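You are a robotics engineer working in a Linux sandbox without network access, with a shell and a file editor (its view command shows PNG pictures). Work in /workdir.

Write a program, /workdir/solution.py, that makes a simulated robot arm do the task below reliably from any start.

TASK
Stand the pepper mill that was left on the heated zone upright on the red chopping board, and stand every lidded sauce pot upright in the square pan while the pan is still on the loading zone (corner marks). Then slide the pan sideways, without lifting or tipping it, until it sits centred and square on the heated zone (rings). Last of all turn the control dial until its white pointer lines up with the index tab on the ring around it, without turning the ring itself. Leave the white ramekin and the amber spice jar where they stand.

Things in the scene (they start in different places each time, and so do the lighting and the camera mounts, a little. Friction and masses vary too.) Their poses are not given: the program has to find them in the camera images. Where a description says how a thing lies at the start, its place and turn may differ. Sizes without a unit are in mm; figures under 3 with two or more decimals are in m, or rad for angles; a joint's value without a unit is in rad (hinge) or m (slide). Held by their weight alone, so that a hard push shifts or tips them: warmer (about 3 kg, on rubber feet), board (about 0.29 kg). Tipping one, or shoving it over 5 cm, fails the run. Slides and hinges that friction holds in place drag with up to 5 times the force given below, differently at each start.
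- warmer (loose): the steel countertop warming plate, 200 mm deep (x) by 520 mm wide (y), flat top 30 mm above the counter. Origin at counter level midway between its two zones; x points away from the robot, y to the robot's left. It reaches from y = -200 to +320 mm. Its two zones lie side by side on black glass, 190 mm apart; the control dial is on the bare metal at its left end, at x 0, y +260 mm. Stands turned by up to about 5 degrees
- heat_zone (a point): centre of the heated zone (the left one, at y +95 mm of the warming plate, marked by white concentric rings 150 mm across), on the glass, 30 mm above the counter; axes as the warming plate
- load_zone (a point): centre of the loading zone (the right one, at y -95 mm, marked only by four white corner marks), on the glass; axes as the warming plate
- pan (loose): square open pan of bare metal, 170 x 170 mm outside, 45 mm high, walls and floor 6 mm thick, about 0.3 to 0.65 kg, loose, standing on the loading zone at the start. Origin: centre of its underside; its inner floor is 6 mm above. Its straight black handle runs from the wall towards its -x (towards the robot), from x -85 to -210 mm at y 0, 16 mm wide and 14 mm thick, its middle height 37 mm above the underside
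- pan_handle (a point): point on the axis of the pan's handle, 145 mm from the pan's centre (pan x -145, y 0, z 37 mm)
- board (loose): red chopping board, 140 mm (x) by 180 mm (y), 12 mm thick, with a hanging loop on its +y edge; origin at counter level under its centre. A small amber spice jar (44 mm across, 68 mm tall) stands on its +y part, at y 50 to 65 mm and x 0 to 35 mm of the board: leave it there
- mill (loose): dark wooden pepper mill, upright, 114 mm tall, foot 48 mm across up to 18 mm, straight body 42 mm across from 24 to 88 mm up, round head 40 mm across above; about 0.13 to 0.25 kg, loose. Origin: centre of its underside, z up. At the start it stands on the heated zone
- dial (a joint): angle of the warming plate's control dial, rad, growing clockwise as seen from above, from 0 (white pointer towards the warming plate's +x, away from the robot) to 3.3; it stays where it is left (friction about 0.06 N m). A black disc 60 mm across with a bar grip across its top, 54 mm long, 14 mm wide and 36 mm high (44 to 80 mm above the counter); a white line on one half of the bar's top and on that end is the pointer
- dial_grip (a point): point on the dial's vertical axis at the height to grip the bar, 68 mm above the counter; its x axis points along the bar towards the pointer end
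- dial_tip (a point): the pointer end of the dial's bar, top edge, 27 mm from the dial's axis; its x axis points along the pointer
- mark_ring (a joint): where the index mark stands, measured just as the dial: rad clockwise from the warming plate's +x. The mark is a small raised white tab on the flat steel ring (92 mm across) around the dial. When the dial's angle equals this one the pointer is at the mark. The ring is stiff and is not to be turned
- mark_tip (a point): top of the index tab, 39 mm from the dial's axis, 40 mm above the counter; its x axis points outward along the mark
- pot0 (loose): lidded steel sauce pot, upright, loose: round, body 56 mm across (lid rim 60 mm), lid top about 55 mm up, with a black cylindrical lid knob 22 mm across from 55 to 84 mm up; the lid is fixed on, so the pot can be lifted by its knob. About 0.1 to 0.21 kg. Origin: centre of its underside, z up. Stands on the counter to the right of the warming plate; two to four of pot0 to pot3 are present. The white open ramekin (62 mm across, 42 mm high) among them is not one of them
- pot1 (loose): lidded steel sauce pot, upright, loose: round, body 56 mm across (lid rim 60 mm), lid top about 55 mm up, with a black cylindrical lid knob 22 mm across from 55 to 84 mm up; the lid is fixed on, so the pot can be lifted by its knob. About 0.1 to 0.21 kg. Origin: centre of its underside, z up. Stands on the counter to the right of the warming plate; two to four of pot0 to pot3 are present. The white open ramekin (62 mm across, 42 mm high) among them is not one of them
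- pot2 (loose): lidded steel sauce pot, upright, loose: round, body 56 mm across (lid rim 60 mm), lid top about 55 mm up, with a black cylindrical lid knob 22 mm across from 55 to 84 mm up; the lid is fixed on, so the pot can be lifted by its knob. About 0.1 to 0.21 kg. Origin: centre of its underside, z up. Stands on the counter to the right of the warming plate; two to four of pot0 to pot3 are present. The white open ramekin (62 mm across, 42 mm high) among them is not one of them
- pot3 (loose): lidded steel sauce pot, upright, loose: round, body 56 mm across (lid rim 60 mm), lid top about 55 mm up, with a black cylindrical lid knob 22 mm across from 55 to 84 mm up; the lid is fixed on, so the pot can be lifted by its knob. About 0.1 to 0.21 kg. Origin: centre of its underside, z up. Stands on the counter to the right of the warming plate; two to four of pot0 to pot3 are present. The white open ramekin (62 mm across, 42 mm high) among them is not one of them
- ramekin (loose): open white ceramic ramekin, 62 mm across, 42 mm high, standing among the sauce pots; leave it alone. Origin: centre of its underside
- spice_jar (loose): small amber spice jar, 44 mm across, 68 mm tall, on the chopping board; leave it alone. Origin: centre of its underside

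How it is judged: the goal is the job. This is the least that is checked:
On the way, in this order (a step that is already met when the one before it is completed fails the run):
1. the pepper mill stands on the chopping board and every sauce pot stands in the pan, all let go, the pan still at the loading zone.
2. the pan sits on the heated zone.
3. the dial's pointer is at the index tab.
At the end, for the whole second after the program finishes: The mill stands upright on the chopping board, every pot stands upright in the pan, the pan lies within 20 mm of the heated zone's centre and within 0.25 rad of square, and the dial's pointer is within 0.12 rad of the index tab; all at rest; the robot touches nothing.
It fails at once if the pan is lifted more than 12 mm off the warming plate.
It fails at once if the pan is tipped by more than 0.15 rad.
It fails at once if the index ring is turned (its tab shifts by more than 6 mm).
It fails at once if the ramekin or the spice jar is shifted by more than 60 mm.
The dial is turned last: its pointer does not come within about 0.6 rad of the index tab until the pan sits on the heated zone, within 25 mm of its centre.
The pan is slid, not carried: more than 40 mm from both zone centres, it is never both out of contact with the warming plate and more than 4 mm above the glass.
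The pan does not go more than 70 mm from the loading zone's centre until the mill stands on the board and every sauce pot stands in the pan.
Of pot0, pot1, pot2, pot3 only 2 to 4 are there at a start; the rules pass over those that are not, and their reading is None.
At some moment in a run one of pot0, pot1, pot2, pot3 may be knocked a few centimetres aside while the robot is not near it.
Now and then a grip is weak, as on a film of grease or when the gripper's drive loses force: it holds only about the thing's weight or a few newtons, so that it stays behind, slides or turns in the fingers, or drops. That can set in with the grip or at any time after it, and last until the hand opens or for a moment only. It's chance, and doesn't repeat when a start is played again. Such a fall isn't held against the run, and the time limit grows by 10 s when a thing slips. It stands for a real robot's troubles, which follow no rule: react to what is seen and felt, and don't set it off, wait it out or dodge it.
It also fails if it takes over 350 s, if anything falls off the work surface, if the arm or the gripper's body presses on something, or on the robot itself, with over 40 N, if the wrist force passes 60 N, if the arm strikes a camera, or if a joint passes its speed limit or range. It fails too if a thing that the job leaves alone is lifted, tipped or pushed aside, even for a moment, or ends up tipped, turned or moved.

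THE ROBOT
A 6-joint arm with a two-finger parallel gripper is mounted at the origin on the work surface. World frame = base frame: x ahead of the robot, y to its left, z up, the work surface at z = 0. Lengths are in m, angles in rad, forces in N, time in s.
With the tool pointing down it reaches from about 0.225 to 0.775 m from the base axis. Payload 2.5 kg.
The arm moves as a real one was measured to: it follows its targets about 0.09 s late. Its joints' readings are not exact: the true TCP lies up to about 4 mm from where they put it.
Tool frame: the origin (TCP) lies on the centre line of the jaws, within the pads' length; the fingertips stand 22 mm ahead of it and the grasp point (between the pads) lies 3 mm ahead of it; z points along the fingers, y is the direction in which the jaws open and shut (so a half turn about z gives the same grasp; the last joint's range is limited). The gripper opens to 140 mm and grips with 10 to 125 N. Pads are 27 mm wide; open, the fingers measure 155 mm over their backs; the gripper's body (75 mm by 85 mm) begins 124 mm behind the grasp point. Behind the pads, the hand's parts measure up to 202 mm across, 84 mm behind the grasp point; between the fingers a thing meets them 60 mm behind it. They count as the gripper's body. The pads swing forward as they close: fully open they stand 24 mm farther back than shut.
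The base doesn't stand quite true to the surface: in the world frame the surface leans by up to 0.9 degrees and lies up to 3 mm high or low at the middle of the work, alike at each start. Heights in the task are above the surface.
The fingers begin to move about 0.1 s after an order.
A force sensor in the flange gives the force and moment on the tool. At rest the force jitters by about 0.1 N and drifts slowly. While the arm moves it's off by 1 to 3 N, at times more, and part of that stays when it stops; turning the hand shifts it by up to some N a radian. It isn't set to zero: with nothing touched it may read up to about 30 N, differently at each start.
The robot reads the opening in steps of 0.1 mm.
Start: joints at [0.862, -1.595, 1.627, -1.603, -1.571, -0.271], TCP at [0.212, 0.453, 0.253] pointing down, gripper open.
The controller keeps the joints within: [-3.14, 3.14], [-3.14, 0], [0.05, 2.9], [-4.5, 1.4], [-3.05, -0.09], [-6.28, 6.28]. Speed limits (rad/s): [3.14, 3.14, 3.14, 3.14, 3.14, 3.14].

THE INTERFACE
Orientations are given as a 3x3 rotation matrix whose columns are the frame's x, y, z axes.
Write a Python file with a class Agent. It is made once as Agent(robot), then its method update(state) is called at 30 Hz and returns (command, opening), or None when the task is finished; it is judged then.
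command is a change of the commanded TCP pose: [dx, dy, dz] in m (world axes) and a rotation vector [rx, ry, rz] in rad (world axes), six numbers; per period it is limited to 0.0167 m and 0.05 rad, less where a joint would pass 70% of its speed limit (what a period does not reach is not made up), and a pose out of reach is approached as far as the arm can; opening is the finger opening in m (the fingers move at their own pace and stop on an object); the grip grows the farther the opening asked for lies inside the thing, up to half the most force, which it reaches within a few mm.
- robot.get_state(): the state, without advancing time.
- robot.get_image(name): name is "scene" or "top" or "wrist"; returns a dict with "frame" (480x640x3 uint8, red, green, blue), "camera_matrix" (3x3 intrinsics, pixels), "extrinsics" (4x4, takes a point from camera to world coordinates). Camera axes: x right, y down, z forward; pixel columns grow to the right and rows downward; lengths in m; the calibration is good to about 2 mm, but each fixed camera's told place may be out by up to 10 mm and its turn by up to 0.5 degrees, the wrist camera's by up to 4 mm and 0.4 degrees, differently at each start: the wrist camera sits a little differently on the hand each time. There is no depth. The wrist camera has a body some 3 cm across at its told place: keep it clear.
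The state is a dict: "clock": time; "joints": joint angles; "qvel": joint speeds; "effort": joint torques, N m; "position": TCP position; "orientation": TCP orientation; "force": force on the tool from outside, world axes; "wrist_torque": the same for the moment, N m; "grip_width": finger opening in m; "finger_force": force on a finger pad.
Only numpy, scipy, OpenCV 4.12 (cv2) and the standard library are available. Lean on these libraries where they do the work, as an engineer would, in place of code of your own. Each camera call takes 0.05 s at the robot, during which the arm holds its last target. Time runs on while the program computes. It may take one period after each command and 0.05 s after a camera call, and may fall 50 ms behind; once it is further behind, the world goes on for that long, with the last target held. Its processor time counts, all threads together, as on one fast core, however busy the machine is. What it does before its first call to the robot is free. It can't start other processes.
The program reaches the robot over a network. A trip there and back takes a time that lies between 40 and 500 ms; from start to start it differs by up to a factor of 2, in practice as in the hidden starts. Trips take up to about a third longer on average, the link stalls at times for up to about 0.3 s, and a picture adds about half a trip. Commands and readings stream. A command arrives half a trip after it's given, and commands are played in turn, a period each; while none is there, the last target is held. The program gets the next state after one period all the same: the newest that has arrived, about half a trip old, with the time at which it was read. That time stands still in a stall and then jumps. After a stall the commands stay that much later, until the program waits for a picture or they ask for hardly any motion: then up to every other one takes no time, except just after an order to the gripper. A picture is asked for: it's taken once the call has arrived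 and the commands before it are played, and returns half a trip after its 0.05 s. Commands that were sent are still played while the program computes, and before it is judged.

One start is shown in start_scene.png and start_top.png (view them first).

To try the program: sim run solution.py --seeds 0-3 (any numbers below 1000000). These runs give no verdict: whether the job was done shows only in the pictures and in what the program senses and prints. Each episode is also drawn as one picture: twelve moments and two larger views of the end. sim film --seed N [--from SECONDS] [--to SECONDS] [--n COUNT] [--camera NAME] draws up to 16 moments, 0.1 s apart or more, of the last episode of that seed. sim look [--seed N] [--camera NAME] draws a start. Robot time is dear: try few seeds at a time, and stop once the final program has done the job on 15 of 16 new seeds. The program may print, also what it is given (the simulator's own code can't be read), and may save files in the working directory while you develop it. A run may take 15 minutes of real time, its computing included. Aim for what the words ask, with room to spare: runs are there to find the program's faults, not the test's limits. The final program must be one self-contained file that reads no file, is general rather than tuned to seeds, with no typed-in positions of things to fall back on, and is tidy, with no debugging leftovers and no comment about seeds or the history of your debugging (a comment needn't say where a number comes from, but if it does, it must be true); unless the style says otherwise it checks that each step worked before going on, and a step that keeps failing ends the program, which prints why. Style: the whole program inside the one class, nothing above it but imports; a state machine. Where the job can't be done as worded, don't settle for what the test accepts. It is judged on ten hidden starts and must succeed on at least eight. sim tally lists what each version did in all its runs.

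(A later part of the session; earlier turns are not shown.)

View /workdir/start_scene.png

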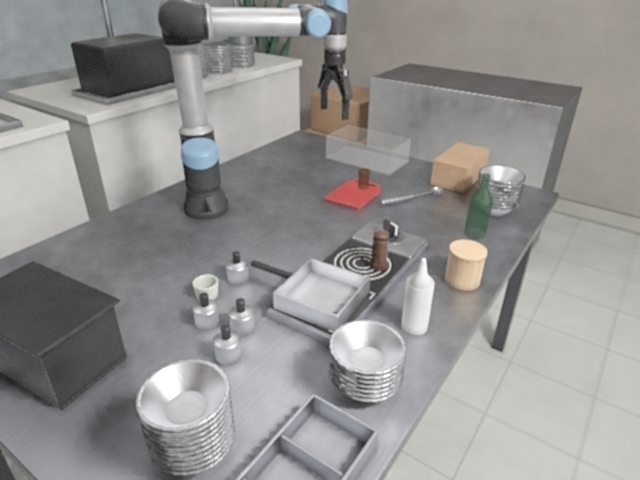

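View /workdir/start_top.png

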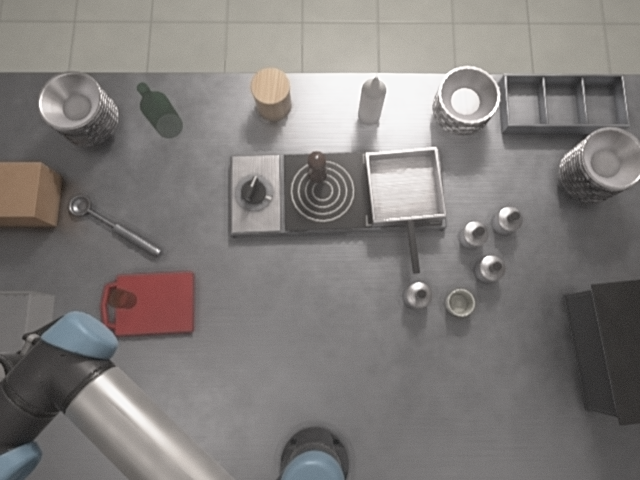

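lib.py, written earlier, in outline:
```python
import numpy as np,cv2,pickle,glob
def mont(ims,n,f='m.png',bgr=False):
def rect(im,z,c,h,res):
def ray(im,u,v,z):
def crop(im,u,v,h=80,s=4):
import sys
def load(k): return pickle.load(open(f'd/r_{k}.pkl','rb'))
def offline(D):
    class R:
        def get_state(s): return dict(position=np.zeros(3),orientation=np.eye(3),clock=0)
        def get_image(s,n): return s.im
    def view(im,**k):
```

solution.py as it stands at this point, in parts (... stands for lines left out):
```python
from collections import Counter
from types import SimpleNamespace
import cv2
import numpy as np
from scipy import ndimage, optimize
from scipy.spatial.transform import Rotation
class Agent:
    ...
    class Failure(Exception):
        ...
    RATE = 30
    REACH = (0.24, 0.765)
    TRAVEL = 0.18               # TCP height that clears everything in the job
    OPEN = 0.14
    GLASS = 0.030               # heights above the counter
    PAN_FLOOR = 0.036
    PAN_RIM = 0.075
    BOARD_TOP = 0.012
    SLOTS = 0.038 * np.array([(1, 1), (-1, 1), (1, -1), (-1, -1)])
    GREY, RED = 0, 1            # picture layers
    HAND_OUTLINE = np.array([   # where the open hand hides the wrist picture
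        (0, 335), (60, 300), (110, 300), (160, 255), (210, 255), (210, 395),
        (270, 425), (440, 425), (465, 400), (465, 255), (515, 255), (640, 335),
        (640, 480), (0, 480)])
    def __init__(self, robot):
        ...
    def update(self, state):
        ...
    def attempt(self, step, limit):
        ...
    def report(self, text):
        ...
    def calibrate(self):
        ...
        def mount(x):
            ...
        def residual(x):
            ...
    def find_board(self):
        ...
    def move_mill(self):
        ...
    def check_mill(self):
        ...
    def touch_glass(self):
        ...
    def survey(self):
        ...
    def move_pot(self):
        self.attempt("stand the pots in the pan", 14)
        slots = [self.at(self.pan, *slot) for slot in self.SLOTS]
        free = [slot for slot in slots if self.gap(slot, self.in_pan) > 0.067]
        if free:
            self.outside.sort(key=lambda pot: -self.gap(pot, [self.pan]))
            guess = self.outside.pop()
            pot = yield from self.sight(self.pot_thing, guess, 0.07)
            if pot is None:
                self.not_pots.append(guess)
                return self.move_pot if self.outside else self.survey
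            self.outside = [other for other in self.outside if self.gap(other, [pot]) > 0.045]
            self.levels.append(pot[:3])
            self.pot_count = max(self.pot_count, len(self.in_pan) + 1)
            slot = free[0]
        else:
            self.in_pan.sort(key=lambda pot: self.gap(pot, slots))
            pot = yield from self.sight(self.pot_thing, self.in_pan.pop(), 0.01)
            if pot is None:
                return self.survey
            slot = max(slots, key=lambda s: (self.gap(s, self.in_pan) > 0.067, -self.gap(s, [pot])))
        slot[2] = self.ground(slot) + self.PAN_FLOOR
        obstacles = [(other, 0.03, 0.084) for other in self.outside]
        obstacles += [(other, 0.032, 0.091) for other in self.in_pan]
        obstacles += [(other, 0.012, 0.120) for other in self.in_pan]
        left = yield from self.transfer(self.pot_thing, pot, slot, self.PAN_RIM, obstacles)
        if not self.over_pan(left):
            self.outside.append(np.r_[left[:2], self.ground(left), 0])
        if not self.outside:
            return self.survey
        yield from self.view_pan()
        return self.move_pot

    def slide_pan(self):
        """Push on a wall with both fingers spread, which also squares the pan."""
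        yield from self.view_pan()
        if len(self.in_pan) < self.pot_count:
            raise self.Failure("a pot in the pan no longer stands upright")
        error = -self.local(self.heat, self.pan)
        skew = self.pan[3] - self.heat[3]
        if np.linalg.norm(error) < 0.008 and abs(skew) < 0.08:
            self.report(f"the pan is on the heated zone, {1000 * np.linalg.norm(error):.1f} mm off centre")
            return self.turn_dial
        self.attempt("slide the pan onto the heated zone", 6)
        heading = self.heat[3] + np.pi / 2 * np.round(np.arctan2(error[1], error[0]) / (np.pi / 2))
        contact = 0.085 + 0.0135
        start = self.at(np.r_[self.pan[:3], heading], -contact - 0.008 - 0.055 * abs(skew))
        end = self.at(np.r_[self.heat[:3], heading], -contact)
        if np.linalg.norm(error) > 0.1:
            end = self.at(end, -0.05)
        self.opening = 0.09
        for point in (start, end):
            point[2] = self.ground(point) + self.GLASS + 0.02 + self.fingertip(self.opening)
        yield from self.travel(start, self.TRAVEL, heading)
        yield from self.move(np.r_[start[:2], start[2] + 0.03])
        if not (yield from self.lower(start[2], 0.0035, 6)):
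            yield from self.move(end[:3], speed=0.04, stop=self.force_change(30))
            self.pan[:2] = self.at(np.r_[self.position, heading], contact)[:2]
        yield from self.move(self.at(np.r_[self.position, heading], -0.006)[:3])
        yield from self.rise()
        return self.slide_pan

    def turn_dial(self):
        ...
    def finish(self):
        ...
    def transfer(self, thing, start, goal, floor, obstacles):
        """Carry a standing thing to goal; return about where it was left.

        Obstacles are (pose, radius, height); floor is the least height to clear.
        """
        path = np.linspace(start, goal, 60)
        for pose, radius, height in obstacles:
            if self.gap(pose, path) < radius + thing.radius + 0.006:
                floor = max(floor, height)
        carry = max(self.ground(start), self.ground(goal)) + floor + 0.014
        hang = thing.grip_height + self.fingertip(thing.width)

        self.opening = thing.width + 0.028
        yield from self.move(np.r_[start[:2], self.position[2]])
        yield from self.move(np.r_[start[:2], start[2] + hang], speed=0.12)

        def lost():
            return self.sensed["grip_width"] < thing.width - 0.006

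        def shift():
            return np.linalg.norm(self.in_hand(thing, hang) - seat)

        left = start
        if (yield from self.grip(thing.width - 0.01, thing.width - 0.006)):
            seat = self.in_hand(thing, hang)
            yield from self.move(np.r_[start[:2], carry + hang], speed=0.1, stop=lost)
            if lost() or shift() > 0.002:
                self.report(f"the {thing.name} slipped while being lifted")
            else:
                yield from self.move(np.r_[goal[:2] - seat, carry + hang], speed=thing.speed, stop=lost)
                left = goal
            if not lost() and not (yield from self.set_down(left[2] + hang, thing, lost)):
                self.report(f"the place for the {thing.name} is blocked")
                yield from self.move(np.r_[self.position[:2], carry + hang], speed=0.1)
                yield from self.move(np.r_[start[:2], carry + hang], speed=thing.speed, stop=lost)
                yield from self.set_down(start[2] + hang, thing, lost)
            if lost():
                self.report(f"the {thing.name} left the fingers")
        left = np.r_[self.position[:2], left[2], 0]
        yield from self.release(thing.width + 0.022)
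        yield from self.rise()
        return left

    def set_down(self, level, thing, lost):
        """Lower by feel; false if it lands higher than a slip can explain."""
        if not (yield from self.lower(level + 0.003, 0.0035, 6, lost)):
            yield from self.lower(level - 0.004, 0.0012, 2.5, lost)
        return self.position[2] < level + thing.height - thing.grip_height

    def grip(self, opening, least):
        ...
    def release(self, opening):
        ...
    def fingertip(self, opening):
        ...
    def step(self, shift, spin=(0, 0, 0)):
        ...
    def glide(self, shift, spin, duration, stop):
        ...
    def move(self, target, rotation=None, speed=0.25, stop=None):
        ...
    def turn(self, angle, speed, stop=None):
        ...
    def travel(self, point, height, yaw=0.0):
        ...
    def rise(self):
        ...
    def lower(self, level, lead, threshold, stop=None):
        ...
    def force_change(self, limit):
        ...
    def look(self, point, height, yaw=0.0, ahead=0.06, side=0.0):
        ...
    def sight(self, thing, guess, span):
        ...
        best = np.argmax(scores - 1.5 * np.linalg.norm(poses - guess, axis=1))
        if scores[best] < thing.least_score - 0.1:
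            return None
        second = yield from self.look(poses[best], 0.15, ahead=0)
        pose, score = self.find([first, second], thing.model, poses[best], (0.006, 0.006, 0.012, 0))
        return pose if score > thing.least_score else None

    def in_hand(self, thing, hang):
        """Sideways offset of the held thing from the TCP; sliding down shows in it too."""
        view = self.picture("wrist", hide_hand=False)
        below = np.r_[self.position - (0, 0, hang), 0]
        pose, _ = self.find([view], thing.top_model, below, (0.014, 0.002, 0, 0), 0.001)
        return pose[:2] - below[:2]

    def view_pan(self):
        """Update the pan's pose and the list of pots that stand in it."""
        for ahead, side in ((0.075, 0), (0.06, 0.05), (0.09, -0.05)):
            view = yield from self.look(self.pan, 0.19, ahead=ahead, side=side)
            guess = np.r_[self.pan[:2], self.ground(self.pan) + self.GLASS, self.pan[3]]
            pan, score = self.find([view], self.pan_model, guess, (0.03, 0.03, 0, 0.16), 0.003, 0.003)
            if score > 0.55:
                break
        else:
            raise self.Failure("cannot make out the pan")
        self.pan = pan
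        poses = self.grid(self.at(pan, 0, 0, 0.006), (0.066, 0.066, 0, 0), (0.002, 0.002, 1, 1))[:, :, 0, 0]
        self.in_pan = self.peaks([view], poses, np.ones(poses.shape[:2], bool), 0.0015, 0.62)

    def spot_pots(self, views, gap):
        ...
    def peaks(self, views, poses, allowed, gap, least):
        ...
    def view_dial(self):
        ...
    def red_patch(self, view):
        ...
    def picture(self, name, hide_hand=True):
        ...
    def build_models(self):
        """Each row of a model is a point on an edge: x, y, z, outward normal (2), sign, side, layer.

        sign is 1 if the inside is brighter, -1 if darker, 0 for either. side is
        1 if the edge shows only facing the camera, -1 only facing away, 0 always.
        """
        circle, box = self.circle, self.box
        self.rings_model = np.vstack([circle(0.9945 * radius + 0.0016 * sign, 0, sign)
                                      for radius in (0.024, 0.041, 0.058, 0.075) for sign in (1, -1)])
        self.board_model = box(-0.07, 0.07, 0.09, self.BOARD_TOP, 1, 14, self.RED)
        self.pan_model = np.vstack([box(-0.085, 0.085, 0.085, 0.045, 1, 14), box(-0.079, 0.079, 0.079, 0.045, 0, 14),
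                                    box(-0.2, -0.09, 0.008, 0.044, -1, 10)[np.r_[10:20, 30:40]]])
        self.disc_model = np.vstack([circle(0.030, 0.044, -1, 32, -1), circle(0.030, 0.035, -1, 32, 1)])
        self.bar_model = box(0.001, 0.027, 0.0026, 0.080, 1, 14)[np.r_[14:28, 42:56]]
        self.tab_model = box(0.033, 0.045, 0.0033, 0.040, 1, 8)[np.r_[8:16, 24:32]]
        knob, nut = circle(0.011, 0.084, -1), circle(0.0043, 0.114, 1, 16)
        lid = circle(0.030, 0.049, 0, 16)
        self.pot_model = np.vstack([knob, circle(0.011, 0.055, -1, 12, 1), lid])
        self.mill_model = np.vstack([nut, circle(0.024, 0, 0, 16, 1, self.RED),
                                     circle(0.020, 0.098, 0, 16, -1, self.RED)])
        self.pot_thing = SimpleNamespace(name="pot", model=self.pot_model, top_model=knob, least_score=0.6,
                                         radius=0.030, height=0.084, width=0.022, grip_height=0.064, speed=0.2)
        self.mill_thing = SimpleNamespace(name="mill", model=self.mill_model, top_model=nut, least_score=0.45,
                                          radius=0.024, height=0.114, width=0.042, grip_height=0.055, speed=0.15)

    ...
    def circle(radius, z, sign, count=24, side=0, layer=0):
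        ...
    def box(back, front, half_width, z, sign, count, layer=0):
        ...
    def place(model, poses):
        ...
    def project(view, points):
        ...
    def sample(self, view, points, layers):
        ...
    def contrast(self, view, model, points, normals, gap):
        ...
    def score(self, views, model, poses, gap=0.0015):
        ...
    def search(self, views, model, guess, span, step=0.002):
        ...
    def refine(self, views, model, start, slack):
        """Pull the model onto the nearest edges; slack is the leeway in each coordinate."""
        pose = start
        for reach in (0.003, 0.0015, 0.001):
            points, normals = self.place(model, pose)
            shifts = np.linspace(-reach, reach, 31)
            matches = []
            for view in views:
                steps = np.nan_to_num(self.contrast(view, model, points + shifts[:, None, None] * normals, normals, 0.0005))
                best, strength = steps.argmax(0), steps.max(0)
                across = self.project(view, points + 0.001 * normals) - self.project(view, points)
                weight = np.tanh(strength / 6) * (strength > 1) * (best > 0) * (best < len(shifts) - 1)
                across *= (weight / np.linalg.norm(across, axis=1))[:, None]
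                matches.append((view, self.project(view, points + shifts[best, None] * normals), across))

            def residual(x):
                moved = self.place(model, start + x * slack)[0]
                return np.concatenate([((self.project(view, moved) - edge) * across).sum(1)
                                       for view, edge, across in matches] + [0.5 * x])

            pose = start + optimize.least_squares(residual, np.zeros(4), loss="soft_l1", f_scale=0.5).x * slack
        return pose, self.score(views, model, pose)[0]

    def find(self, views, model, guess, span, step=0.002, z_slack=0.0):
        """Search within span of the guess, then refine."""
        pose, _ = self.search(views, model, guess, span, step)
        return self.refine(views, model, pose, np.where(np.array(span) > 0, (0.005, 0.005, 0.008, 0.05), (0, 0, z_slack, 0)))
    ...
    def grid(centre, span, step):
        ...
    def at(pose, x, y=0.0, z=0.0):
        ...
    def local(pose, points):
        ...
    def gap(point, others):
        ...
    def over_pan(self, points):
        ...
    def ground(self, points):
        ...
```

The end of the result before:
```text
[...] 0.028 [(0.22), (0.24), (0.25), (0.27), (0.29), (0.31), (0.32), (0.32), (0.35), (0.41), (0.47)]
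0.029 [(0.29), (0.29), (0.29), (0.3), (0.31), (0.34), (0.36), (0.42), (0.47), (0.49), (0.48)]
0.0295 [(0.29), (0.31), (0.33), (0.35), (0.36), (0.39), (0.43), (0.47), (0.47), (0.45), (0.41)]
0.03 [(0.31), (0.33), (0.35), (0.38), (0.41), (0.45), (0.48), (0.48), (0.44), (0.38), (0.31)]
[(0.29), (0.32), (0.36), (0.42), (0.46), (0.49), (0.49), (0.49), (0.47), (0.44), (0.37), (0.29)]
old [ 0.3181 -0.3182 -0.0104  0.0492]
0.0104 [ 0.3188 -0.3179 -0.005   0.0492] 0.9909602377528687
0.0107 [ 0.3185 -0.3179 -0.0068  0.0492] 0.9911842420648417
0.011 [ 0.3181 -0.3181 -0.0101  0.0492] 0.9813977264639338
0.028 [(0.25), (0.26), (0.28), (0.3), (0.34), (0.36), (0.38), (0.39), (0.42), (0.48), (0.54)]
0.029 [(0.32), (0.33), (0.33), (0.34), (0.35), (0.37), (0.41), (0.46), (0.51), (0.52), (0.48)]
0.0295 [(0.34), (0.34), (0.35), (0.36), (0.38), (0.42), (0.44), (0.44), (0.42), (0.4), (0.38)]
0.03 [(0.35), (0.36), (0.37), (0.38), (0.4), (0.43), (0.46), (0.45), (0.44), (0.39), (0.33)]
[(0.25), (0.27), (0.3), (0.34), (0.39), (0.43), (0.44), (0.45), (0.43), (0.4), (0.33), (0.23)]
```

```bash
cd /workdir; python3 - <<'E'
s=open('solution.py').read()
def rep(a,b,n=1):
    global s
    assert s.count(a)==n,(a,s.count(a)); s=s.replace(a,b)
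rep('''        """Pull the model onto the nearest edges; slack is the leeway in each coordinate."""
''','''        """Pull the model onto the nearest edges; slack is the leeway in each coordinate.

        Blur makes bright areas look a little larger, so that is fitted as well.
        """
''')
rep('''                moved = self.place(model, start + x * slack)[0]
''','''                moved = self.place(model, start + x[:4] * slack)[0] + 0.0004 * x[4] * model[:, 5:6] * normals
''')
rep('''            pose = start + optimize.least_squares(residual, np.zeros(4), loss="soft_l1", f_scale=0.5).x * slack
''','''            pose = start + optimize.least_squares(residual, np.zeros(5), loss="soft_l1", f_scale=0.5).x[:4] * slack
''')
rep("0.0016 * sign, 0, sign)","0.0016 * sign, 0.0015, sign)")
rep('''        knob, nut = circle(0.011, 0.084, -1), circle(0.0043, 0.114, 1, 16)
        lid = circle(0.030, 0.049, 0, 16)
        self.pot_model = np.vstack([knob, circle(0.011, 0.055, -1, 12, 1), lid])
''','''        knob, neck = circle(0.0107, 0.084, -1), circle(0.0107, 0.055, -1, 12, 1)
        lid, nut = circle(0.0295, 0.051, 0, 16), circle(0.0043, 0.114, 1, 16)
        self.pot_model = np.vstack([knob, neck, lid])
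        between_pads = np.vstack([knob[knob[:, 3] < -0.6], neck[neck[:, 3] > 0.6], lid[lid[:, 3] > 0.3]])
''')
rep("top_model=knob","held_model=between_pads");rep("top_model=nut","held_model=nut")
rep("grip_height=0.064","grip_height=0.060")
rep('''        def shift():
            return np.linalg.norm(self.in_hand(thing, hang) - seat)

''','''        def weak():
            return self.sensed["finger_force"] < 15 or lost()

''')
rep('''thing.width - 0.006)):
            seat = self.in_hand(thing, hang)
            yield from self.move(np.r_[start[:2], carry + hang], speed=0.1, stop=lost)
            if lost() or shift() > 0.002:
                self.report(f"the {thing.name} slipped while being lifted")
            else:
                yield from self.move(np.r_[goal[:2] - seat, carry + hang]''','''thing.width - 0.006)):
            yield from self.move(np.r_[start[:2], carry + hang], speed=0.1, stop=weak)
            if weak() or self.sag(thing, hang) > 0.008 or weak():
                self.report(f"the grip on the {thing.name} is weak")
            else:
                yield from self.move(np.r_[goal[:2], carry + hang]''')
i=s.index("    def in_hand(");j=s.index("    def view_pan")
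s=s[:i]+'''    def sag(self, thing, hang):
        """How far the held thing has slid down between the pads."""
        view = self.picture("wrist", hide_hand=False)
        middle = np.r_[self.position - (0, 0, hang + 0.02), 0]
        poses = self.grid(middle, (0, 0, 0.03, 0), (1, 1, 0.001, 1)).reshape(-1, 4)
        return self.position[2] - hang - poses[self.score([view], thing.held_model, poses, 0.0007).argmax(), 2]

'''+s[j:]
rep('''        if np.linalg.norm(error) > 0.1:
            end = self.at(end, -0.05)
''','')
rep("slot[2] = self.ground(slot) + self.PAN_FLOOR","slot[2] += self.ground(slot) - self.ground(self.pan) + self.PAN_FLOOR - self.GLASS")
rep("self.lower(level - 0.004, 0.0012","self.lower(level - 0.005, 0.0012")
open('solution.py','w').write(s)
E
cat > t5.py <<'E'
from lib import *
D=load(227637);a,view=offline(D)
L=[i for i in D['log'] if i['name']=='wrist']
g=lambda t:min(L,key=lambda i:abs(i['t']-t))
for ts,m in (((72.1,73.4),a.pot_model),((96,97.4),a.pot_model),((119.9,121.2),a.pot_model),((19.5,20.9),a.board_model),((24.1,25.4),a.mill_model),((141.5,),a.pan_model)):
    V=[view(g(t)) for t in ts]; p=g(ts[-1])['fits'][0][2]; print(p,a.find(V,m,p,(.004,.004,.008,.02)))
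for t in (28.2,29.3,64.9,76.8,79,100.7,102.9,124.4,126.7):
    im=g(t);a.robot.im=im;a.position=im['pos'];th=a.pot_thing if t>40 else a.mill_thing
    print(t,a.sag(th,im['pos'][2]-im['fits'][0][2][2]))
E
python3 t5.py
```

```text
[ 0.5395 -0.2698 -0.0077  0.    ] (array([ 0.54  , -0.2696, -0.0038, -0.0321]), np.float64(0.8439441796333543))
[ 0.5625 -0.3744 -0.0086  0.0492] (array([ 0.5629, -0.3742, -0.0058,  0.0556]), np.float64(0.8549875233230401))
[ 0.3181 -0.3182 -0.0104  0.0492] (array([ 0.3188, -0.3178, -0.0046,  0.0278]), np.float64(0.8593540801185863))
[0.3502 0.4125 0.0016 0.09  ] (array([0.3501, 0.4125, 0.0007, 0.0905]), np.float64(0.885224076887205))
[0.6164 0.0872 0.0319 0.    ] (array([0.6165, 0.0872, 0.0326, 0.017 ]), np.float64(0.7222826983039672))
[ 0.6509 -0.0599  0.0305  0.0481] (array([ 0.6509, -0.0599,  0.0305,  0.0481]), np.float64(0.9857376314800261))
28.2 0.0010000000000000044
29.3 0.0010000000000000009
64.9 -0.0029999999999999957
76.8 -0.001999999999999995
79 -0.0030000000000000027
100.7 -0.0029999999999999957
102.9 -0.0030000000000000027
124.4 -0.003999999999999997
126.7 -0.0040000000000000036
```

```bash
cd /workdir; sed -i 's/box(-0.07, 0.07, 0.09, self.BOARD_TOP, 1, 14, self.RED)/box(-0.07, 0.07, 0.09, 0.009, 1, 14, self.RED)/' solution.py
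cat >> devtail.txt <<'E'
    def sag(s,*a):
        r=super().sag(*a)
        if s.V or abs(r)>0.003: print('    sag',round(r,4))
        return r
E
cat solution.py devtail.txt > dev.py; time sim run dev.py --seeds 2-5 | cut -c1-170
```

```text
seed 2: stopped at 333.09 s: the program stopped with an error, or used up its computing time (333.09 s, 5.14 s of it while the program computed)
  peaks (forces smoothed over 0.04 s; joint_speed as a share of its limit): {'wrist_N': 20.62, 'joint_speed': 0.37}
  printed:
    Traceback (most recent call last):
      File "/workdir/dev.py", line 721, in update
        _pk.dump(dict(log=s.robot.log,trace=np.array(s.trace),vars={k:v for k,v in vars(s).items() if k in 'heat dial pan board mill levels finger mount in_pan'.split()})
        ~~~~~~~~^^^^^^^^^^^^^^^^^^^^^^^^^^^^^^^^^^^^^^^^^^^^^^^^^^^^^^^^^^^^^^^^^^^^^^^^^^^^^^^^^^^^^^^^^^^^^^^^^^^^^^^^^^^^^^^^^^^^^^^^^^^^^^^^^^^^^^^^^^^^^^^^^^^^^^^^^^
    OSError: [Errno 27] File too large
       5.0 rings_model [0.5319 0.0021 0.0306 0.    ] 0.86
       8.6 rings_model [0.5271 0.0028 0.0285 0.    ] 0.84
       10.5 rings_model [0.5276 0.0026 0.0301 0.    ] 0.89
       12.5 rings_model [0.5282 0.0025 0.0318 0.    ] 0.84
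       16.0 rings_model [0.5276 0.0066 0.0299 0.    ] 0.84
       16.0 disc_model [0.5254 0.1688 0.0029 0.    ] 0.56
       16.0 mill_model [0.5722 0.012  0.0297 0.    ] 0.76
       21.8 board_model [0.3169 0.3537 0.0014 0.0238] 0.87
       26.6 mill_model [0.5721 0.0119 0.0311 0.    ] 0.81
        sag 0.002
        lower False over level 0.2 took 4.1
        lower True over level 7.7 took 0.7
       42.3 mill_model [0.317  0.3183 0.0013 0.    ] 0.92
       42.3 mill_model [0.3176 0.319  0.0133 0.    ] 0.90
       42.3 mill_model [0.3184 0.32   0.0313 0.    ] 0.88
     42.3 s  the mill stands on the board
        peaks [([0.355, -0.348], 0.84), ([0.43, -0.416], 0.53), ([0.5, -0.501], 0.85), ([0.505, -0.388], 0.85), ([0.588, -0.356], 0.85)]
        lower True over level 8.7 took 3.0
       54.1 pan_model [ 0.5358 -0.1876  0.0271 -0.0058] 0.89
        peaks [([0.476, -0.126], 0.55), ([0.596, -0.126], 0.49)]
        peaks [([0.353, -0.348], 0.8), ([0.42, -0.433], 0.59), ([0.468, -0.466], 0.92), ([0.498, -0.388], 0.92), ([0.578, -0.353], 0.88), ([0.62, -0.313], 0.45)]
        peaks [([0.348, -0.348], 0.88), ([0.465, -0.463], 0.91), ([0.498, -0.386], 0.9)]
     59.8 s  0 pots in the pan, 5 outside
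       63.8 pot_model [ 0.5771 -0.3531 -0.0064  0.0266] 0.87
        sag 0.0
        lower False over level 0.3 took 6.3
        lower True over level 3.7 took 1.9
       82.2 pan_model [ 0.5358 -0.1875  0.0271 -0.0054] 0.90
        peaks [([0.476, -0.126], 0.55), ([0.574, -0.15], 0.86)]
       86.0 pot_model [ 0.4974 -0.386  -0.007   0.0266] 0.86
        sag 0.0
        lower False over level 0.2 took 6.3
        lower True over level 4.6 took 1.6
       104.0 pan_model [ 0.5358 -0.1875  0.0271 -0.0056] 0.91
        peaks [([0.498, -0.148], 0.84), ([0.574, -0.148], 0.87)]
       108.0 pot_model [ 0.3487 -0.3452 -0.0069  0.0266] 0.85
        sag -0.001
        lower False over level 0.3 took 6.1
        lower True over level 4.1 took 1.6
       126.5 pan_model [ 0.5358 -0.1876  0.0272 -0.0058] 0.92
        peaks [([0.498, -0.148], 0.84), ([0.574, -0.224], 0.9), ([0.574, -0.148], 0.88)]
       130.9 pot_model [ 0.4657 -0.4641 -0.0089  0.0266] 0.86
        sag 0.0
        lower False over level 0.1 took 7.7
        lower True over level 3.7 took 1.8
       151.0 pan_model [ 0.5358 -0.1875  0.0272 -0.0053] 0.93
        peaks [([0.498, -0.223], 0.85), ([0.498, -0.149], 0.85), ([0.512, -0.185], 0.49), ([0.574, -0.223], 0.89), ([0.574, -0.147], 0.86)]
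       154.0 pot_model [ 0.5741 -0.1492  0.0338 -0.0053] 0.92
        sag 0.001
        lower False over level 0.2 took 6.1
        lower True over level 5.2 took 1.4
       168.9 pan_model [ 0.5358 -0.1876  0.0272 -0.0056] 0.92
        peaks [([0.498, -0.224], 0.85), ([0.498, -0.15], 0.85), ([0.512, -0.186], 0.52), ([0.574, -0.224], 0.88), ([0.574, -0.15], 0.87)]
       171.8 pot_model [ 0.5735 -0.2253  0.031  -0.0056] 0.89
        sag 0.0
        lower False over level 0.3 took 6.0
        lower True over level 3.6 took 1.8
       187.1 pan_model [ 0.5358 -0.1876  0.0272 -0.0056] 0.93
        peaks [([0.498, -0.224], 0.86), ([0.498, -0.15], 0.86), ([0.512, -0.186], 0.51), ([0.574, -0.224], 0.89), ([0.574, -0.148], 0.87)]
       190.0 pot_model [ 0.574  -0.1492  0.0335 -0.0056] 0.91
        sag 0.001
        lower False over level 0.4 took 6.2
        lower True over level 4.8 took 1.5
       205.3 pan_model [ 0.5358 -0.1875  0.0272 -0.0056] 0.93
        peaks [([0.498, -0.224], 0.86), ([0.498, -0.15], 0.86), ([0.512, -0.186], 0.5), ([0.574, -0.224], 0.89), ([0.574, -0.148], 0.88)]
       208.2 pot_model [ 0.574  -0.1492  0.0338 -0.0056] 0.91
        sag 0.001
        lower False over level 0.3 took 6.2
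        lower True over level 5.2 took 1.4
       223.4 pan_model [ 0.5358 -0.1875  0.0272 -0.0057] 0.93
        peaks [([0.498, -0.224], 0.86), ([0.498, -0.15], 0.86), ([0.51, -0.186], 0.52), ([0.574, -0.224], 0.89), ([0.574, -0.148], 0.87)]
       226.3 pot_model [ 0.5741 -0.1492  0.034  -0.0057] 0.91
        sag 0.001
        lower False over level 0.4 took 6.0
        lower True over level 5.4 took 1.2
       241.2 pan_model [ 0.5358 -0.1875  0.0272 -0.0057] 0.93
        peaks [([0.498, -0.224], 0.85), ([0.498, -0.15], 0.86), ([0.512, -0.186], 0.51), ([0.574, -0.224], 0.89), ([0.574, -0.148], 0.87)]
       244.2 pot_model [ 0.574  -0.1492  0.0338 -0.0057] 0.91
        sag 0.001
        lower False over level 0.3 took 6.4
        lower True over level 5.2 took 1.4
       259.5 pan_model [ 0.5358 -0.1875  0.0272 -0.0057] 0.93
        peaks [([0.478, -0.192], 0.49), ([0.498, -0.224], 0.86), ([0.498, -0.15], 0.85), ([0.512, -0.186], 0.5), ([0.574, -0.224], 0.89), ([0.574, -0.148], 0.88)]
       262.4 pot_model [ 0.574  -0.1492  0.0338 -0.0057] 0.91
        sag 0.001
        lower False over level 0.3 took 6.1
        lower True over level 5.2 took 1.4
       277.5 pan_model [ 0.5358 -0.1876  0.0272 -0.0055] 0.93
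        peaks [([0.478, -0.192], 0.5), ([0.498, -0.224], 0.85), ([0.498, -0.15], 0.85), ([0.512, -0.186], 0.52), ([0.574, -0.224], 0.89), ([0.574, -0.148], 0.88)]
       280.4 pot_model [ 0.5741 -0.1493  0.0337 -0.0055] 0.91
        sag 0.001
        lower False over level -0.0 took 6.6
        lower True over level 5.2 took 1.3
       296.1 pan_model [ 0.5358 -0.1875  0.0272 -0.0057] 0.93
        peaks [([0.478, -0.192], 0.51), ([0.498, -0.224], 0.85), ([0.498, -0.15], 0.86), ([0.512, -0.186], 0.51), ([0.574, -0.224], 0.89), ([0.574, -0.15], 0.88)]
       299.1 pot_model [ 0.5737 -0.2254  0.0317 -0.0057] 0.89
        sag 0.0
        lower False over level 0.4 took 6.0
        lower True over level 4.2 took 1.6
       314.2 pan_model [ 0.5358 -0.1876  0.0271 -0.0056] 0.93
        peaks [([0.498, -0.224], 0.85), ([0.498, -0.15], 0.86), ([0.51, -0.186], 0.5), ([0.574, -0.224], 0.88), ([0.574, -0.15], 0.89)]
       317.1 pot_model [ 0.5735 -0.2254  0.0314 -0.0056] 0.89
        sag 0.0
        lower False over level 0.2 took 6.1
        lower True over level 3.9 took 1.7
       332.5 pan_model [ 0.5358 -0.1875  0.0272 -0.0057] 0.93
        peaks [([0.478, -0.192], 0.5), ([0.498, -0.224], 0.85), ([0.498, -0.15], 0.86), ([0.512, -0.186], 0.51), ([0.574, -0.224], 0.88), ([0.574, -0.15], 0.87)]
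    Stopped: could not stand the pots in the pan in 14 tries
seed 3: ran (225.42 s, 4.53 s of it while the program computed)
  peaks (forces smoothed over 0.04 s; joint_speed as a share of its limit): {'wrist_N': 19.99, 'joint_speed': 0.36}
  printed:
       4.6 rings_model [0.5782 0.168  0.0351 0.    ] 0.91
       8.2 rings_model [0.5782 0.1683 0.0323 0.    ] 0.90
       10.3 rings_model [0.5783 0.1676 0.0344 0.    ] 0.91
       12.4 rings_model [0.5782 0.1682 0.0376 0.    ] 0.88
       16.2 rings_model [0.5779 0.167  0.0343 0.    ] 0.92
       16.2 disc_model [0.5747 0.3314 0.0086 0.    ] 0.55
       16.2 mill_model [0.5507 0.1217 0.0348 0.    ] 0.75
       22.2 board_model [ 0.3     0.3133  0.0032 -0.0604] 0.86
       26.4 mill_model [0.5505 0.122  0.034  0.    ] 0.79
        sag 0.001
        lower False over level 0.3 took 4.6
        lower True over level 7.0 took 0.8
       42.5 mill_model [0.2973 0.278  0.0033 0.    ] 0.91
       42.5 mill_model [0.2978 0.2786 0.0153 0.    ] 0.91
       42.5 mill_model [0.2985 0.2795 0.0333 0.    ] 0.87
     42.5 s  the mill stands on the board
        peaks [([0.331, -0.322], 0.88), ([0.371, -0.262], 0.89), ([0.468, 0.048], 0.46), ([0.473, -0.114], 0.53), ([0.506, -0.367], 0.82), ([0.526, -0.447], 0.84), ([0.60
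        lower True over level 5.7 took 4.5
       55.7 pan_model [ 0.5842 -0.0289  0.0316  0.0213] 0.87
        peaks [([0.522, 0.027], 0.6), ([0.64, 0.001], 0.47), ([0.642, 0.035], 0.46), ([0.644, -0.083], 0.54)]
        peaks [([0.376, -0.254], 0.65), ([0.508, -0.357], 0.82), ([0.596, -0.322], 0.49), ([0.663, -0.152], 0.51)]
        peaks [([0.333, -0.314], 0.84), ([0.371, -0.252], 0.88), ([0.506, -0.357], 0.81), ([0.526, -0.434], 0.87)]
     61.4 s  0 pots in the pan, 4 outside
       65.1 pot_model [ 0.3712 -0.2518 -0.0021  0.02  ] 0.90
        sag -0.001
        lower False over level 0.2 took 7.1
        lower True over level 5.2 took 1.5
       85.8 pan_model [ 0.5842 -0.0289  0.0317  0.0215] 0.89
        peaks [([0.522, 0.031], 0.56), ([0.62, 0.011], 0.9), ([0.642, -0.041], 0.5), ([0.644, -0.085], 0.54)]
       90.6 pot_model [ 0.5061 -0.3578 -0.0039  0.02  ] 0.85
        sag -0.001
        lower False over level 0.2 took 6.9
        lower True over level 4.6 took 1.8
       111.4 pan_model [ 0.5842 -0.0289  0.0317  0.0216] 0.90
        peaks [([0.544, 0.009], 0.91), ([0.62, 0.011], 0.9), ([0.644, -0.085], 0.54)]
       116.7 pot_model [ 0.3315 -0.315  -0.003   0.02  ] 0.84
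        sag 0.0
        lower False over level 0.3 took 7.2
        lower True over level 5.2 took 1.4
       137.5 pan_model [ 0.5842 -0.0289  0.0317  0.0216] 0.92
        peaks [([0.544, 0.009], 0.91), ([0.62, 0.011], 0.93), ([0.622, -0.065], 0.95), ([0.642, -0.031], 0.56)]
       142.8 pot_model [ 0.5275 -0.44   -0.0055  0.02  ] 0.85
        sag -0.001
        lower False over level 0.1 took 7.0
        lower True over level 4.0 took 2.0
       164.0 pan_model [ 0.5842 -0.0288  0.0316  0.0218] 0.95
        peaks [([0.544, 0.009], 0.92), ([0.548, -0.067], 0.86), ([0.62, 0.011], 0.93), ([0.622, -0.065], 0.94), ([0.642, -0.031], 0.56)]
        peaks [([0.596, -0.322], 0.48), ([0.663, -0.152], 0.48)]
        peaks []
    169.7 s  4 pots in the pan, 0 outside
       173.0 pan_model [ 0.5842 -0.0288  0.0316  0.0215] 0.95
        peaks [([0.544, 0.009], 0.92), ([0.548, -0.067], 0.87), ([0.62, 0.011], 0.93), ([0.622, -0.065], 0.94), ([0.642, -0.031], 0.55)]
        lower False over level 0.2 took 4.5
       195.4 pan_model [0.5776 0.1683 0.0338 0.0209] 0.95
        peaks [([0.538, 0.206], 0.94), ([0.54, 0.13], 0.86), ([0.614, 0.208], 0.89), ([0.616, 0.132], 0.92)]
    195.4 s  the pan is on the heated zone, 0.8 mm off centre
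       201.2 disc_model [ 0.5749  0.3318  0.0077 -1.63  ] 0.73
       201.2 m92 [ 0.5746  0.3313  0.0069 -0.252 ] 0.92
       201.2 tab_model [ 0.5746  0.3313  0.0069 -2.2744] 1.00
       220.7 disc_model [ 0.5746  0.3315  0.0069 -1.63  ] 0.68
       220.7 m92 [ 0.5742  0.3303  0.0072 -2.2664] 0.89
       220.7 tab_model [ 0.5742  0.3303  0.0072 -2.2854] 0.78
    220.7 s  the pointer is at the tab, 0.019 rad off
       223.2 pan_model [0.5775 0.1682 0.0337 0.0212] 0.95
        peaks [([0.537, 0.168], 0.49), ([0.537, 0.206], 0.94), ([0.539, 0.13], 0.85), ([0.581, 0.23], 0.65), ([0.613, 0.208], 0.92), ([0.615, 0.132], 0.93)]
    223.2 s  done, with 5 pots in the pan
    log 255094 finger 0.019670856090868737 slope [0.0054 0.0131] heat [0.578  0.1676 0.0348 0.02  ]
seed 4: ran (196.93 s, 4.11 s of it while the program computed)
  peaks (forces smoothed over 0.04 s; joint_speed as a share of its limit): {'wrist_N': 16.24, 'joint_speed': 0.35}
  printed:
       5.3 rings_model [0.6771 0.0269 0.0278 0.    ] 0.91
       8.6 rings_model [0.6783 0.0259 0.0245 0.    ] 0.90
       10.3 rings_model [0.678  0.0257 0.027  0.    ] 0.94
       12.0 rings_model [0.6773 0.0263 0.0298 0.    ] 0.93
       15.2 rings_model [0.6766 0.0246 0.0268 0.    ] 0.94
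       15.2 disc_model [0.6686 0.19   0.0011 0.    ] 0.49
       15.2 mill_model [0.6177 0.0438 0.0276 0.    ] 0.72
       20.3 board_model [ 0.4362  0.3079 -0.001   0.0912] 0.87
       23.9 mill_model [0.6181 0.0443 0.0287 0.    ] 0.77
        sag 0.001
        lower False over level 0.3 took 2.9
        lower True over level 7.0 took 0.8
       36.8 mill_model [ 0.4388  0.2727 -0.0011  0.    ] 0.94
       36.8 mill_model [0.4391 0.2732 0.0109 0.    ] 0.94
       36.8 mill_model [0.44   0.2741 0.0289 0.    ] 0.90
     36.8 s  the mill stands on the board
        peaks [([0.355, -0.221], 0.91), ([0.495, -0.264], 0.86), ([0.497, -0.446], 0.82), ([0.542, -0.349], 0.84), ([0.572, -0.126], 0.55), ([0.575, -0.216], 0.61), ([0.5
        lower True over level 11.5 took 1.7
       46.2 pan_model [ 0.6826 -0.1609  0.0256  0.0529] 0.91
        peaks [([0.619, -0.103], 0.52), ([0.625, -0.223], 0.49)]
        peaks [([0.512, -0.446], 0.8), ([0.555, -0.349], 0.84), ([0.557, -0.284], 0.46), ([0.625, -0.434], 0.52)]
        peaks [([0.505, -0.264], 0.86), ([0.51, -0.446], 0.87), ([0.552, -0.349], 0.88)]
     50.6 s  0 pots in the pan, 4 outside
       53.9 pot_model [ 0.5048 -0.2613 -0.0072  0.0503] 0.87
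        sag 0.0
        lower False over level 0.2 took 4.8
        lower True over level 4.5 took 1.3
       69.7 pan_model [ 0.6825 -0.1608  0.0257  0.0528] 0.92
        peaks [([0.619, -0.103], 0.52), ([0.625, -0.221], 0.47), ([0.719, -0.121], 0.88)]
       73.3 pot_model [ 0.5521 -0.3481 -0.0091  0.0503] 0.88
        sag 0.0
        lower False over level 0.3 took 4.8
        lower True over level 3.9 took 1.4
       89.0 pan_model [ 0.6825 -0.1608  0.0257  0.0529] 0.93
        peaks [([0.625, -0.221], 0.47), ([0.643, -0.125], 0.89), ([0.719, -0.121], 0.9)]
       93.2 pot_model [ 0.365  -0.2208 -0.0066  0.0503] 0.87
        sag 0.001
        lower False over level 0.2 took 4.7
        lower True over level 7.4 took 0.6
       109.0 pan_model [ 0.6825 -0.1608  0.0257  0.053 ] 0.95
        peaks [([0.625, -0.221], 0.48), ([0.643, -0.125], 0.88), ([0.719, -0.121], 0.9), ([0.723, -0.197], 0.85)]
       113.3 pot_model [ 0.5081 -0.4462 -0.0108  0.0503] 0.86
    116.6 s  the grip on the pot is weak
        lower False over level -0.8 took 0.2
        lower False over level 0.4 took 2.3
       122.9 pan_model [ 0.6825 -0.1607  0.0257  0.053 ] 0.95
        peaks [([0.625, -0.221], 0.47), ([0.643, -0.125], 0.89), ([0.719, -0.121], 0.9), ([0.723, -0.197], 0.86)]
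       127.0 pot_model [ 0.5083 -0.4467 -0.0106  0.    ] 0.88
        sag -0.001
        lower False over level 0.3 took 4.8
        lower True over level 3.7 took 1.5
       142.9 pan_model [ 0.6825 -0.1608  0.0258  0.0527] 0.95
        peaks [([0.643, -0.125], 0.88), ([0.647, -0.201], 0.91), ([0.719, -0.121], 0.9), ([0.723, -0.197], 0.86)]
        peaks [([0.622, -0.434], 0.52)]
        peaks [([0.602, -0.436], 0.45)]
    147.7 s  4 pots in the pan, 0 outside
       150.3 pan_model [ 0.6825 -0.1608  0.0257  0.0529] 0.95
        peaks [([0.643, -0.125], 0.88), ([0.647, -0.201], 0.91), ([0.719, -0.121], 0.9), ([0.723, -0.197], 0.88)]
        lower False over level 0.4 took 3.1
       170.0 pan_model [0.6762 0.0267 0.028  0.0502] 0.94
        peaks [([0.636, 0.063], 0.88), ([0.64, -0.013], 0.9), ([0.712, 0.067], 0.93), ([0.714, -0.009], 0.86)]
    170.0 s  the pan is on the heated zone, 1.1 mm off centre
       174.5 disc_model [ 0.6692  0.1901  0.0018 -1.5997] 0.75
       174.5 m92 [ 0.6682  0.1898  0.0007 -0.3297] 0.93
       174.5 tab_model [ 0.6682  0.1898  0.0007 -2.5888] 0.90
       192.9 disc_model [ 0.6686  0.19    0.0001 -1.5997] 0.77
       192.9 m92 [ 0.6683  0.1896 -0.0006 -2.5733] 0.96
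       192.9 tab_model [ 0.6683  0.1896 -0.0006 -2.6059] 0.57
    192.9 s  the pointer is at the tab, 0.033 rad off
       195.0 pan_model [0.6758 0.0266 0.0278 0.0512] 0.94
        peaks [([0.636, 0.063], 0.89), ([0.64, -0.013], 0.9), ([0.712, 0.067], 0.94), ([0.714, -0.009], 0.85)]
    195.0 s  done, with 4 pots in the pan
    log 229506 finger 0.025484677416249584 slope [0.0036 0.0135] heat [0.6768 0.0258 0.0276 0.0503]
seed 5: ran (201.77 s, 4.79 s of it while the program computed)
  peaks (forces smoothed over 0.04 s; joint_speed as a share of its limit): {'wrist_N': 18.61, 'joint_speed': 0.36}
  printed:
       5.0 rings_model [0.588  0.0588 0.0291 0.    ] 0.91
       8.3 rings_model [0.5892 0.0534 0.0259 0.    ] 0.85
       10.1 rings_model [0.5895 0.0536 0.0283 0.    ] 0.89
       11.8 rings_model [0.5901 0.0542 0.0307 0.    ] 0.91
       15.1 rings_model [0.5841 0.0516 0.0283 0.    ] 0.90
       15.1 disc_model [0.597  0.2192 0.0034 0.    ] 0.52
       15.1 mill_model [0.5436 0.0895 0.0295 0.    ] 0.78
       20.1 board_model [ 0.3575  0.2808  0.0005 -0.024 ] 0.88
       23.4 mill_model [0.5441 0.0898 0.0307 0.    ] 0.84
        sag 0.0
        lower False over level 0.3 took 3.1
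        lower True over level 6.7 took 0.8
       36.0 mill_model [0.3565 0.2455 0.0004 0.    ] 0.89
       36.0 mill_model [0.3567 0.2461 0.0124 0.    ] 0.85
       36.0 mill_model [0.3573 0.2472 0.0304 0.    ] 0.79
     36.0 s  the mill stands on the board
        peaks [([0.3, -0.297], 0.85), ([0.427, -0.307], 0.8), ([0.442, -0.412], 0.79), ([0.535, -0.285], 0.52), ([0.615, -0.35], 0.82)]
        lower True over level 9.6 took 2.2
       46.0 pan_model [ 0.5716 -0.1372  0.0274 -0.0325] 0.88
        peaks [([0.51, -0.189], 0.54), ([0.514, -0.073], 0.5), ([0.632, -0.077], 0.51)]
        peaks [([0.38, -0.33], 0.46), ([0.432, -0.307], 0.85), ([0.45, -0.415], 0.92), ([0.537, -0.317], 0.58), ([0.622, -0.347], 0.85)]
        peaks [([0.305, -0.3], 0.88), ([0.447, -0.412], 0.87), ([0.447, -0.342], 0.87), ([0.47, -0.26], 0.49)]
     50.9 s  0 pots in the pan, 4 outside
       54.8 pot_model [ 0.6197 -0.3475 -0.0069 -0.0667] 0.87
     58.5 s  the grip on the pot is weak
        lower False over level 0.3 took 2.0
        lower False over level 0.4 took 2.7
       66.7 pan_model [ 0.5717 -0.1371  0.0275 -0.0324] 0.88
        peaks [([0.51, -0.191], 0.52), ([0.512, -0.073], 0.49), ([0.632, -0.077], 0.55)]
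       70.3 pot_model [ 0.6196 -0.3476 -0.0069  0.    ] 0.86
        sag 0.0
        lower False over level 0.2 took 4.9
        lower True over level 3.6 took 1.6
       86.4 pan_model [ 0.5717 -0.1372  0.0277 -0.0327] 0.91
        peaks [([0.51, -0.191], 0.51), ([0.512, -0.073], 0.5), ([0.612, -0.099], 0.87)]
       90.0 pot_model [ 0.447  -0.3417 -0.0069 -0.0667] 0.88
        sag 0.001
        lower False over level 0.3 took 5.7
        lower True over level 4.2 took 1.4
       106.4 pan_model [ 0.5716 -0.1372  0.0275 -0.0328] 0.91
        peaks [([0.51, -0.191], 0.51), ([0.534, -0.097], 0.88), ([0.612, -0.099], 0.88)]
       110.5 pot_model [ 0.4467 -0.4133 -0.0081 -0.0667] 0.88
        sag 0.001
        lower False over level 0.3 took 4.8
        lower True over level 4.1 took 1.4
       126.8 pan_model [ 0.5716 -0.1372  0.0276 -0.0325] 0.95
        peaks [([0.51, -0.191], 0.52), ([0.534, -0.097], 0.88), ([0.608, -0.175], 0.95), ([0.612, -0.099], 0.86)]
       131.1 pot_model [ 0.3043 -0.298  -0.0063 -0.0667] 0.89
        sag 0.0
        lower False over level 0.4 took 5.0
        lower True over level 4.7 took 1.3
       146.8 pan_model [ 0.5717 -0.1371  0.0275 -0.0325] 0.97
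        peaks [([0.532, -0.173], 0.91), ([0.534, -0.097], 0.92), ([0.608, -0.175], 0.95), ([0.612, -0.099], 0.86)]
        peaks [([0.535, -0.317], 0.58)]
        peaks [([0.47, -0.257], 0.49)]
    151.7 s  4 pots in the pan, 0 outside
       154.6 pan_model [ 0.5717 -0.1371  0.0275 -0.0324] 0.97
        peaks [([0.534, -0.173], 0.91), ([0.534, -0.097], 0.92), ([0.608, -0.175], 0.95), ([0.612, -0.099], 0.87), ([0.628, -0.141], 0.52)]
        lower False over level 0.3 took 3.2
       174.6 pan_model [ 0.5882  0.0561  0.0301 -0.066 ] 0.97
        peaks [([0.548, 0.022], 0.89), ([0.552, 0.098], 0.91), ([0.624, 0.018], 0.88), ([0.628, 0.092], 0.88), ([0.644, 0.05], 0.57)]
    174.6 s  the pan is on the heated zone, 2.3 mm off centre
       179.2 disc_model [ 0.598   0.2176  0.0053 -1.7167] 0.64
       179.2 m92 [ 0.5982  0.2181  0.0028 -0.394 ] 0.87
       179.2 tab_model [ 0.5982  0.2181  0.0028 -2.5056] 1.00
       197.5 disc_model [ 0.597   0.2191  0.0061 -1.7167] 0.71
       197.5 m92 [ 0.5972  0.219   0.001  -2.4851] 0.92
       197.5 tab_model [ 0.5972  0.219   0.001  -2.4767] 0.54
    197.5 s  the pointer is at the tab, 0.008 rad off
       199.6 pan_model [ 0.5882  0.056   0.0302 -0.0658] 0.97
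        peaks [([0.548, 0.022], 0.92), ([0.552, 0.098], 0.91), ([0.56, 0.06], 0.55), ([0.624, 0.018], 0.88), ([0.628, 0.092], 0.9), ([0.644, 0.05], 0.56)]
    199.6 s  done, with 4 pots in the pan
    log 239707 finger 0.023637147748967705 slope [0.0024 0.0131] heat [ 0.586   0.0553  0.0295 -0.0667]
seed 2 drawn, picture: /workdir/pics/film_15_2.png
seed 3 drawn, picture: /workdir/pics/film_15_3.png
seed 4 drawn, picture: /workdir/pics/film_15_4.png
seed 5 drawn, picture: /workdir/pics/film_15_5.png
4 run

real	5m29.881s
user	0m0.015s
sys	0m0.018s
```

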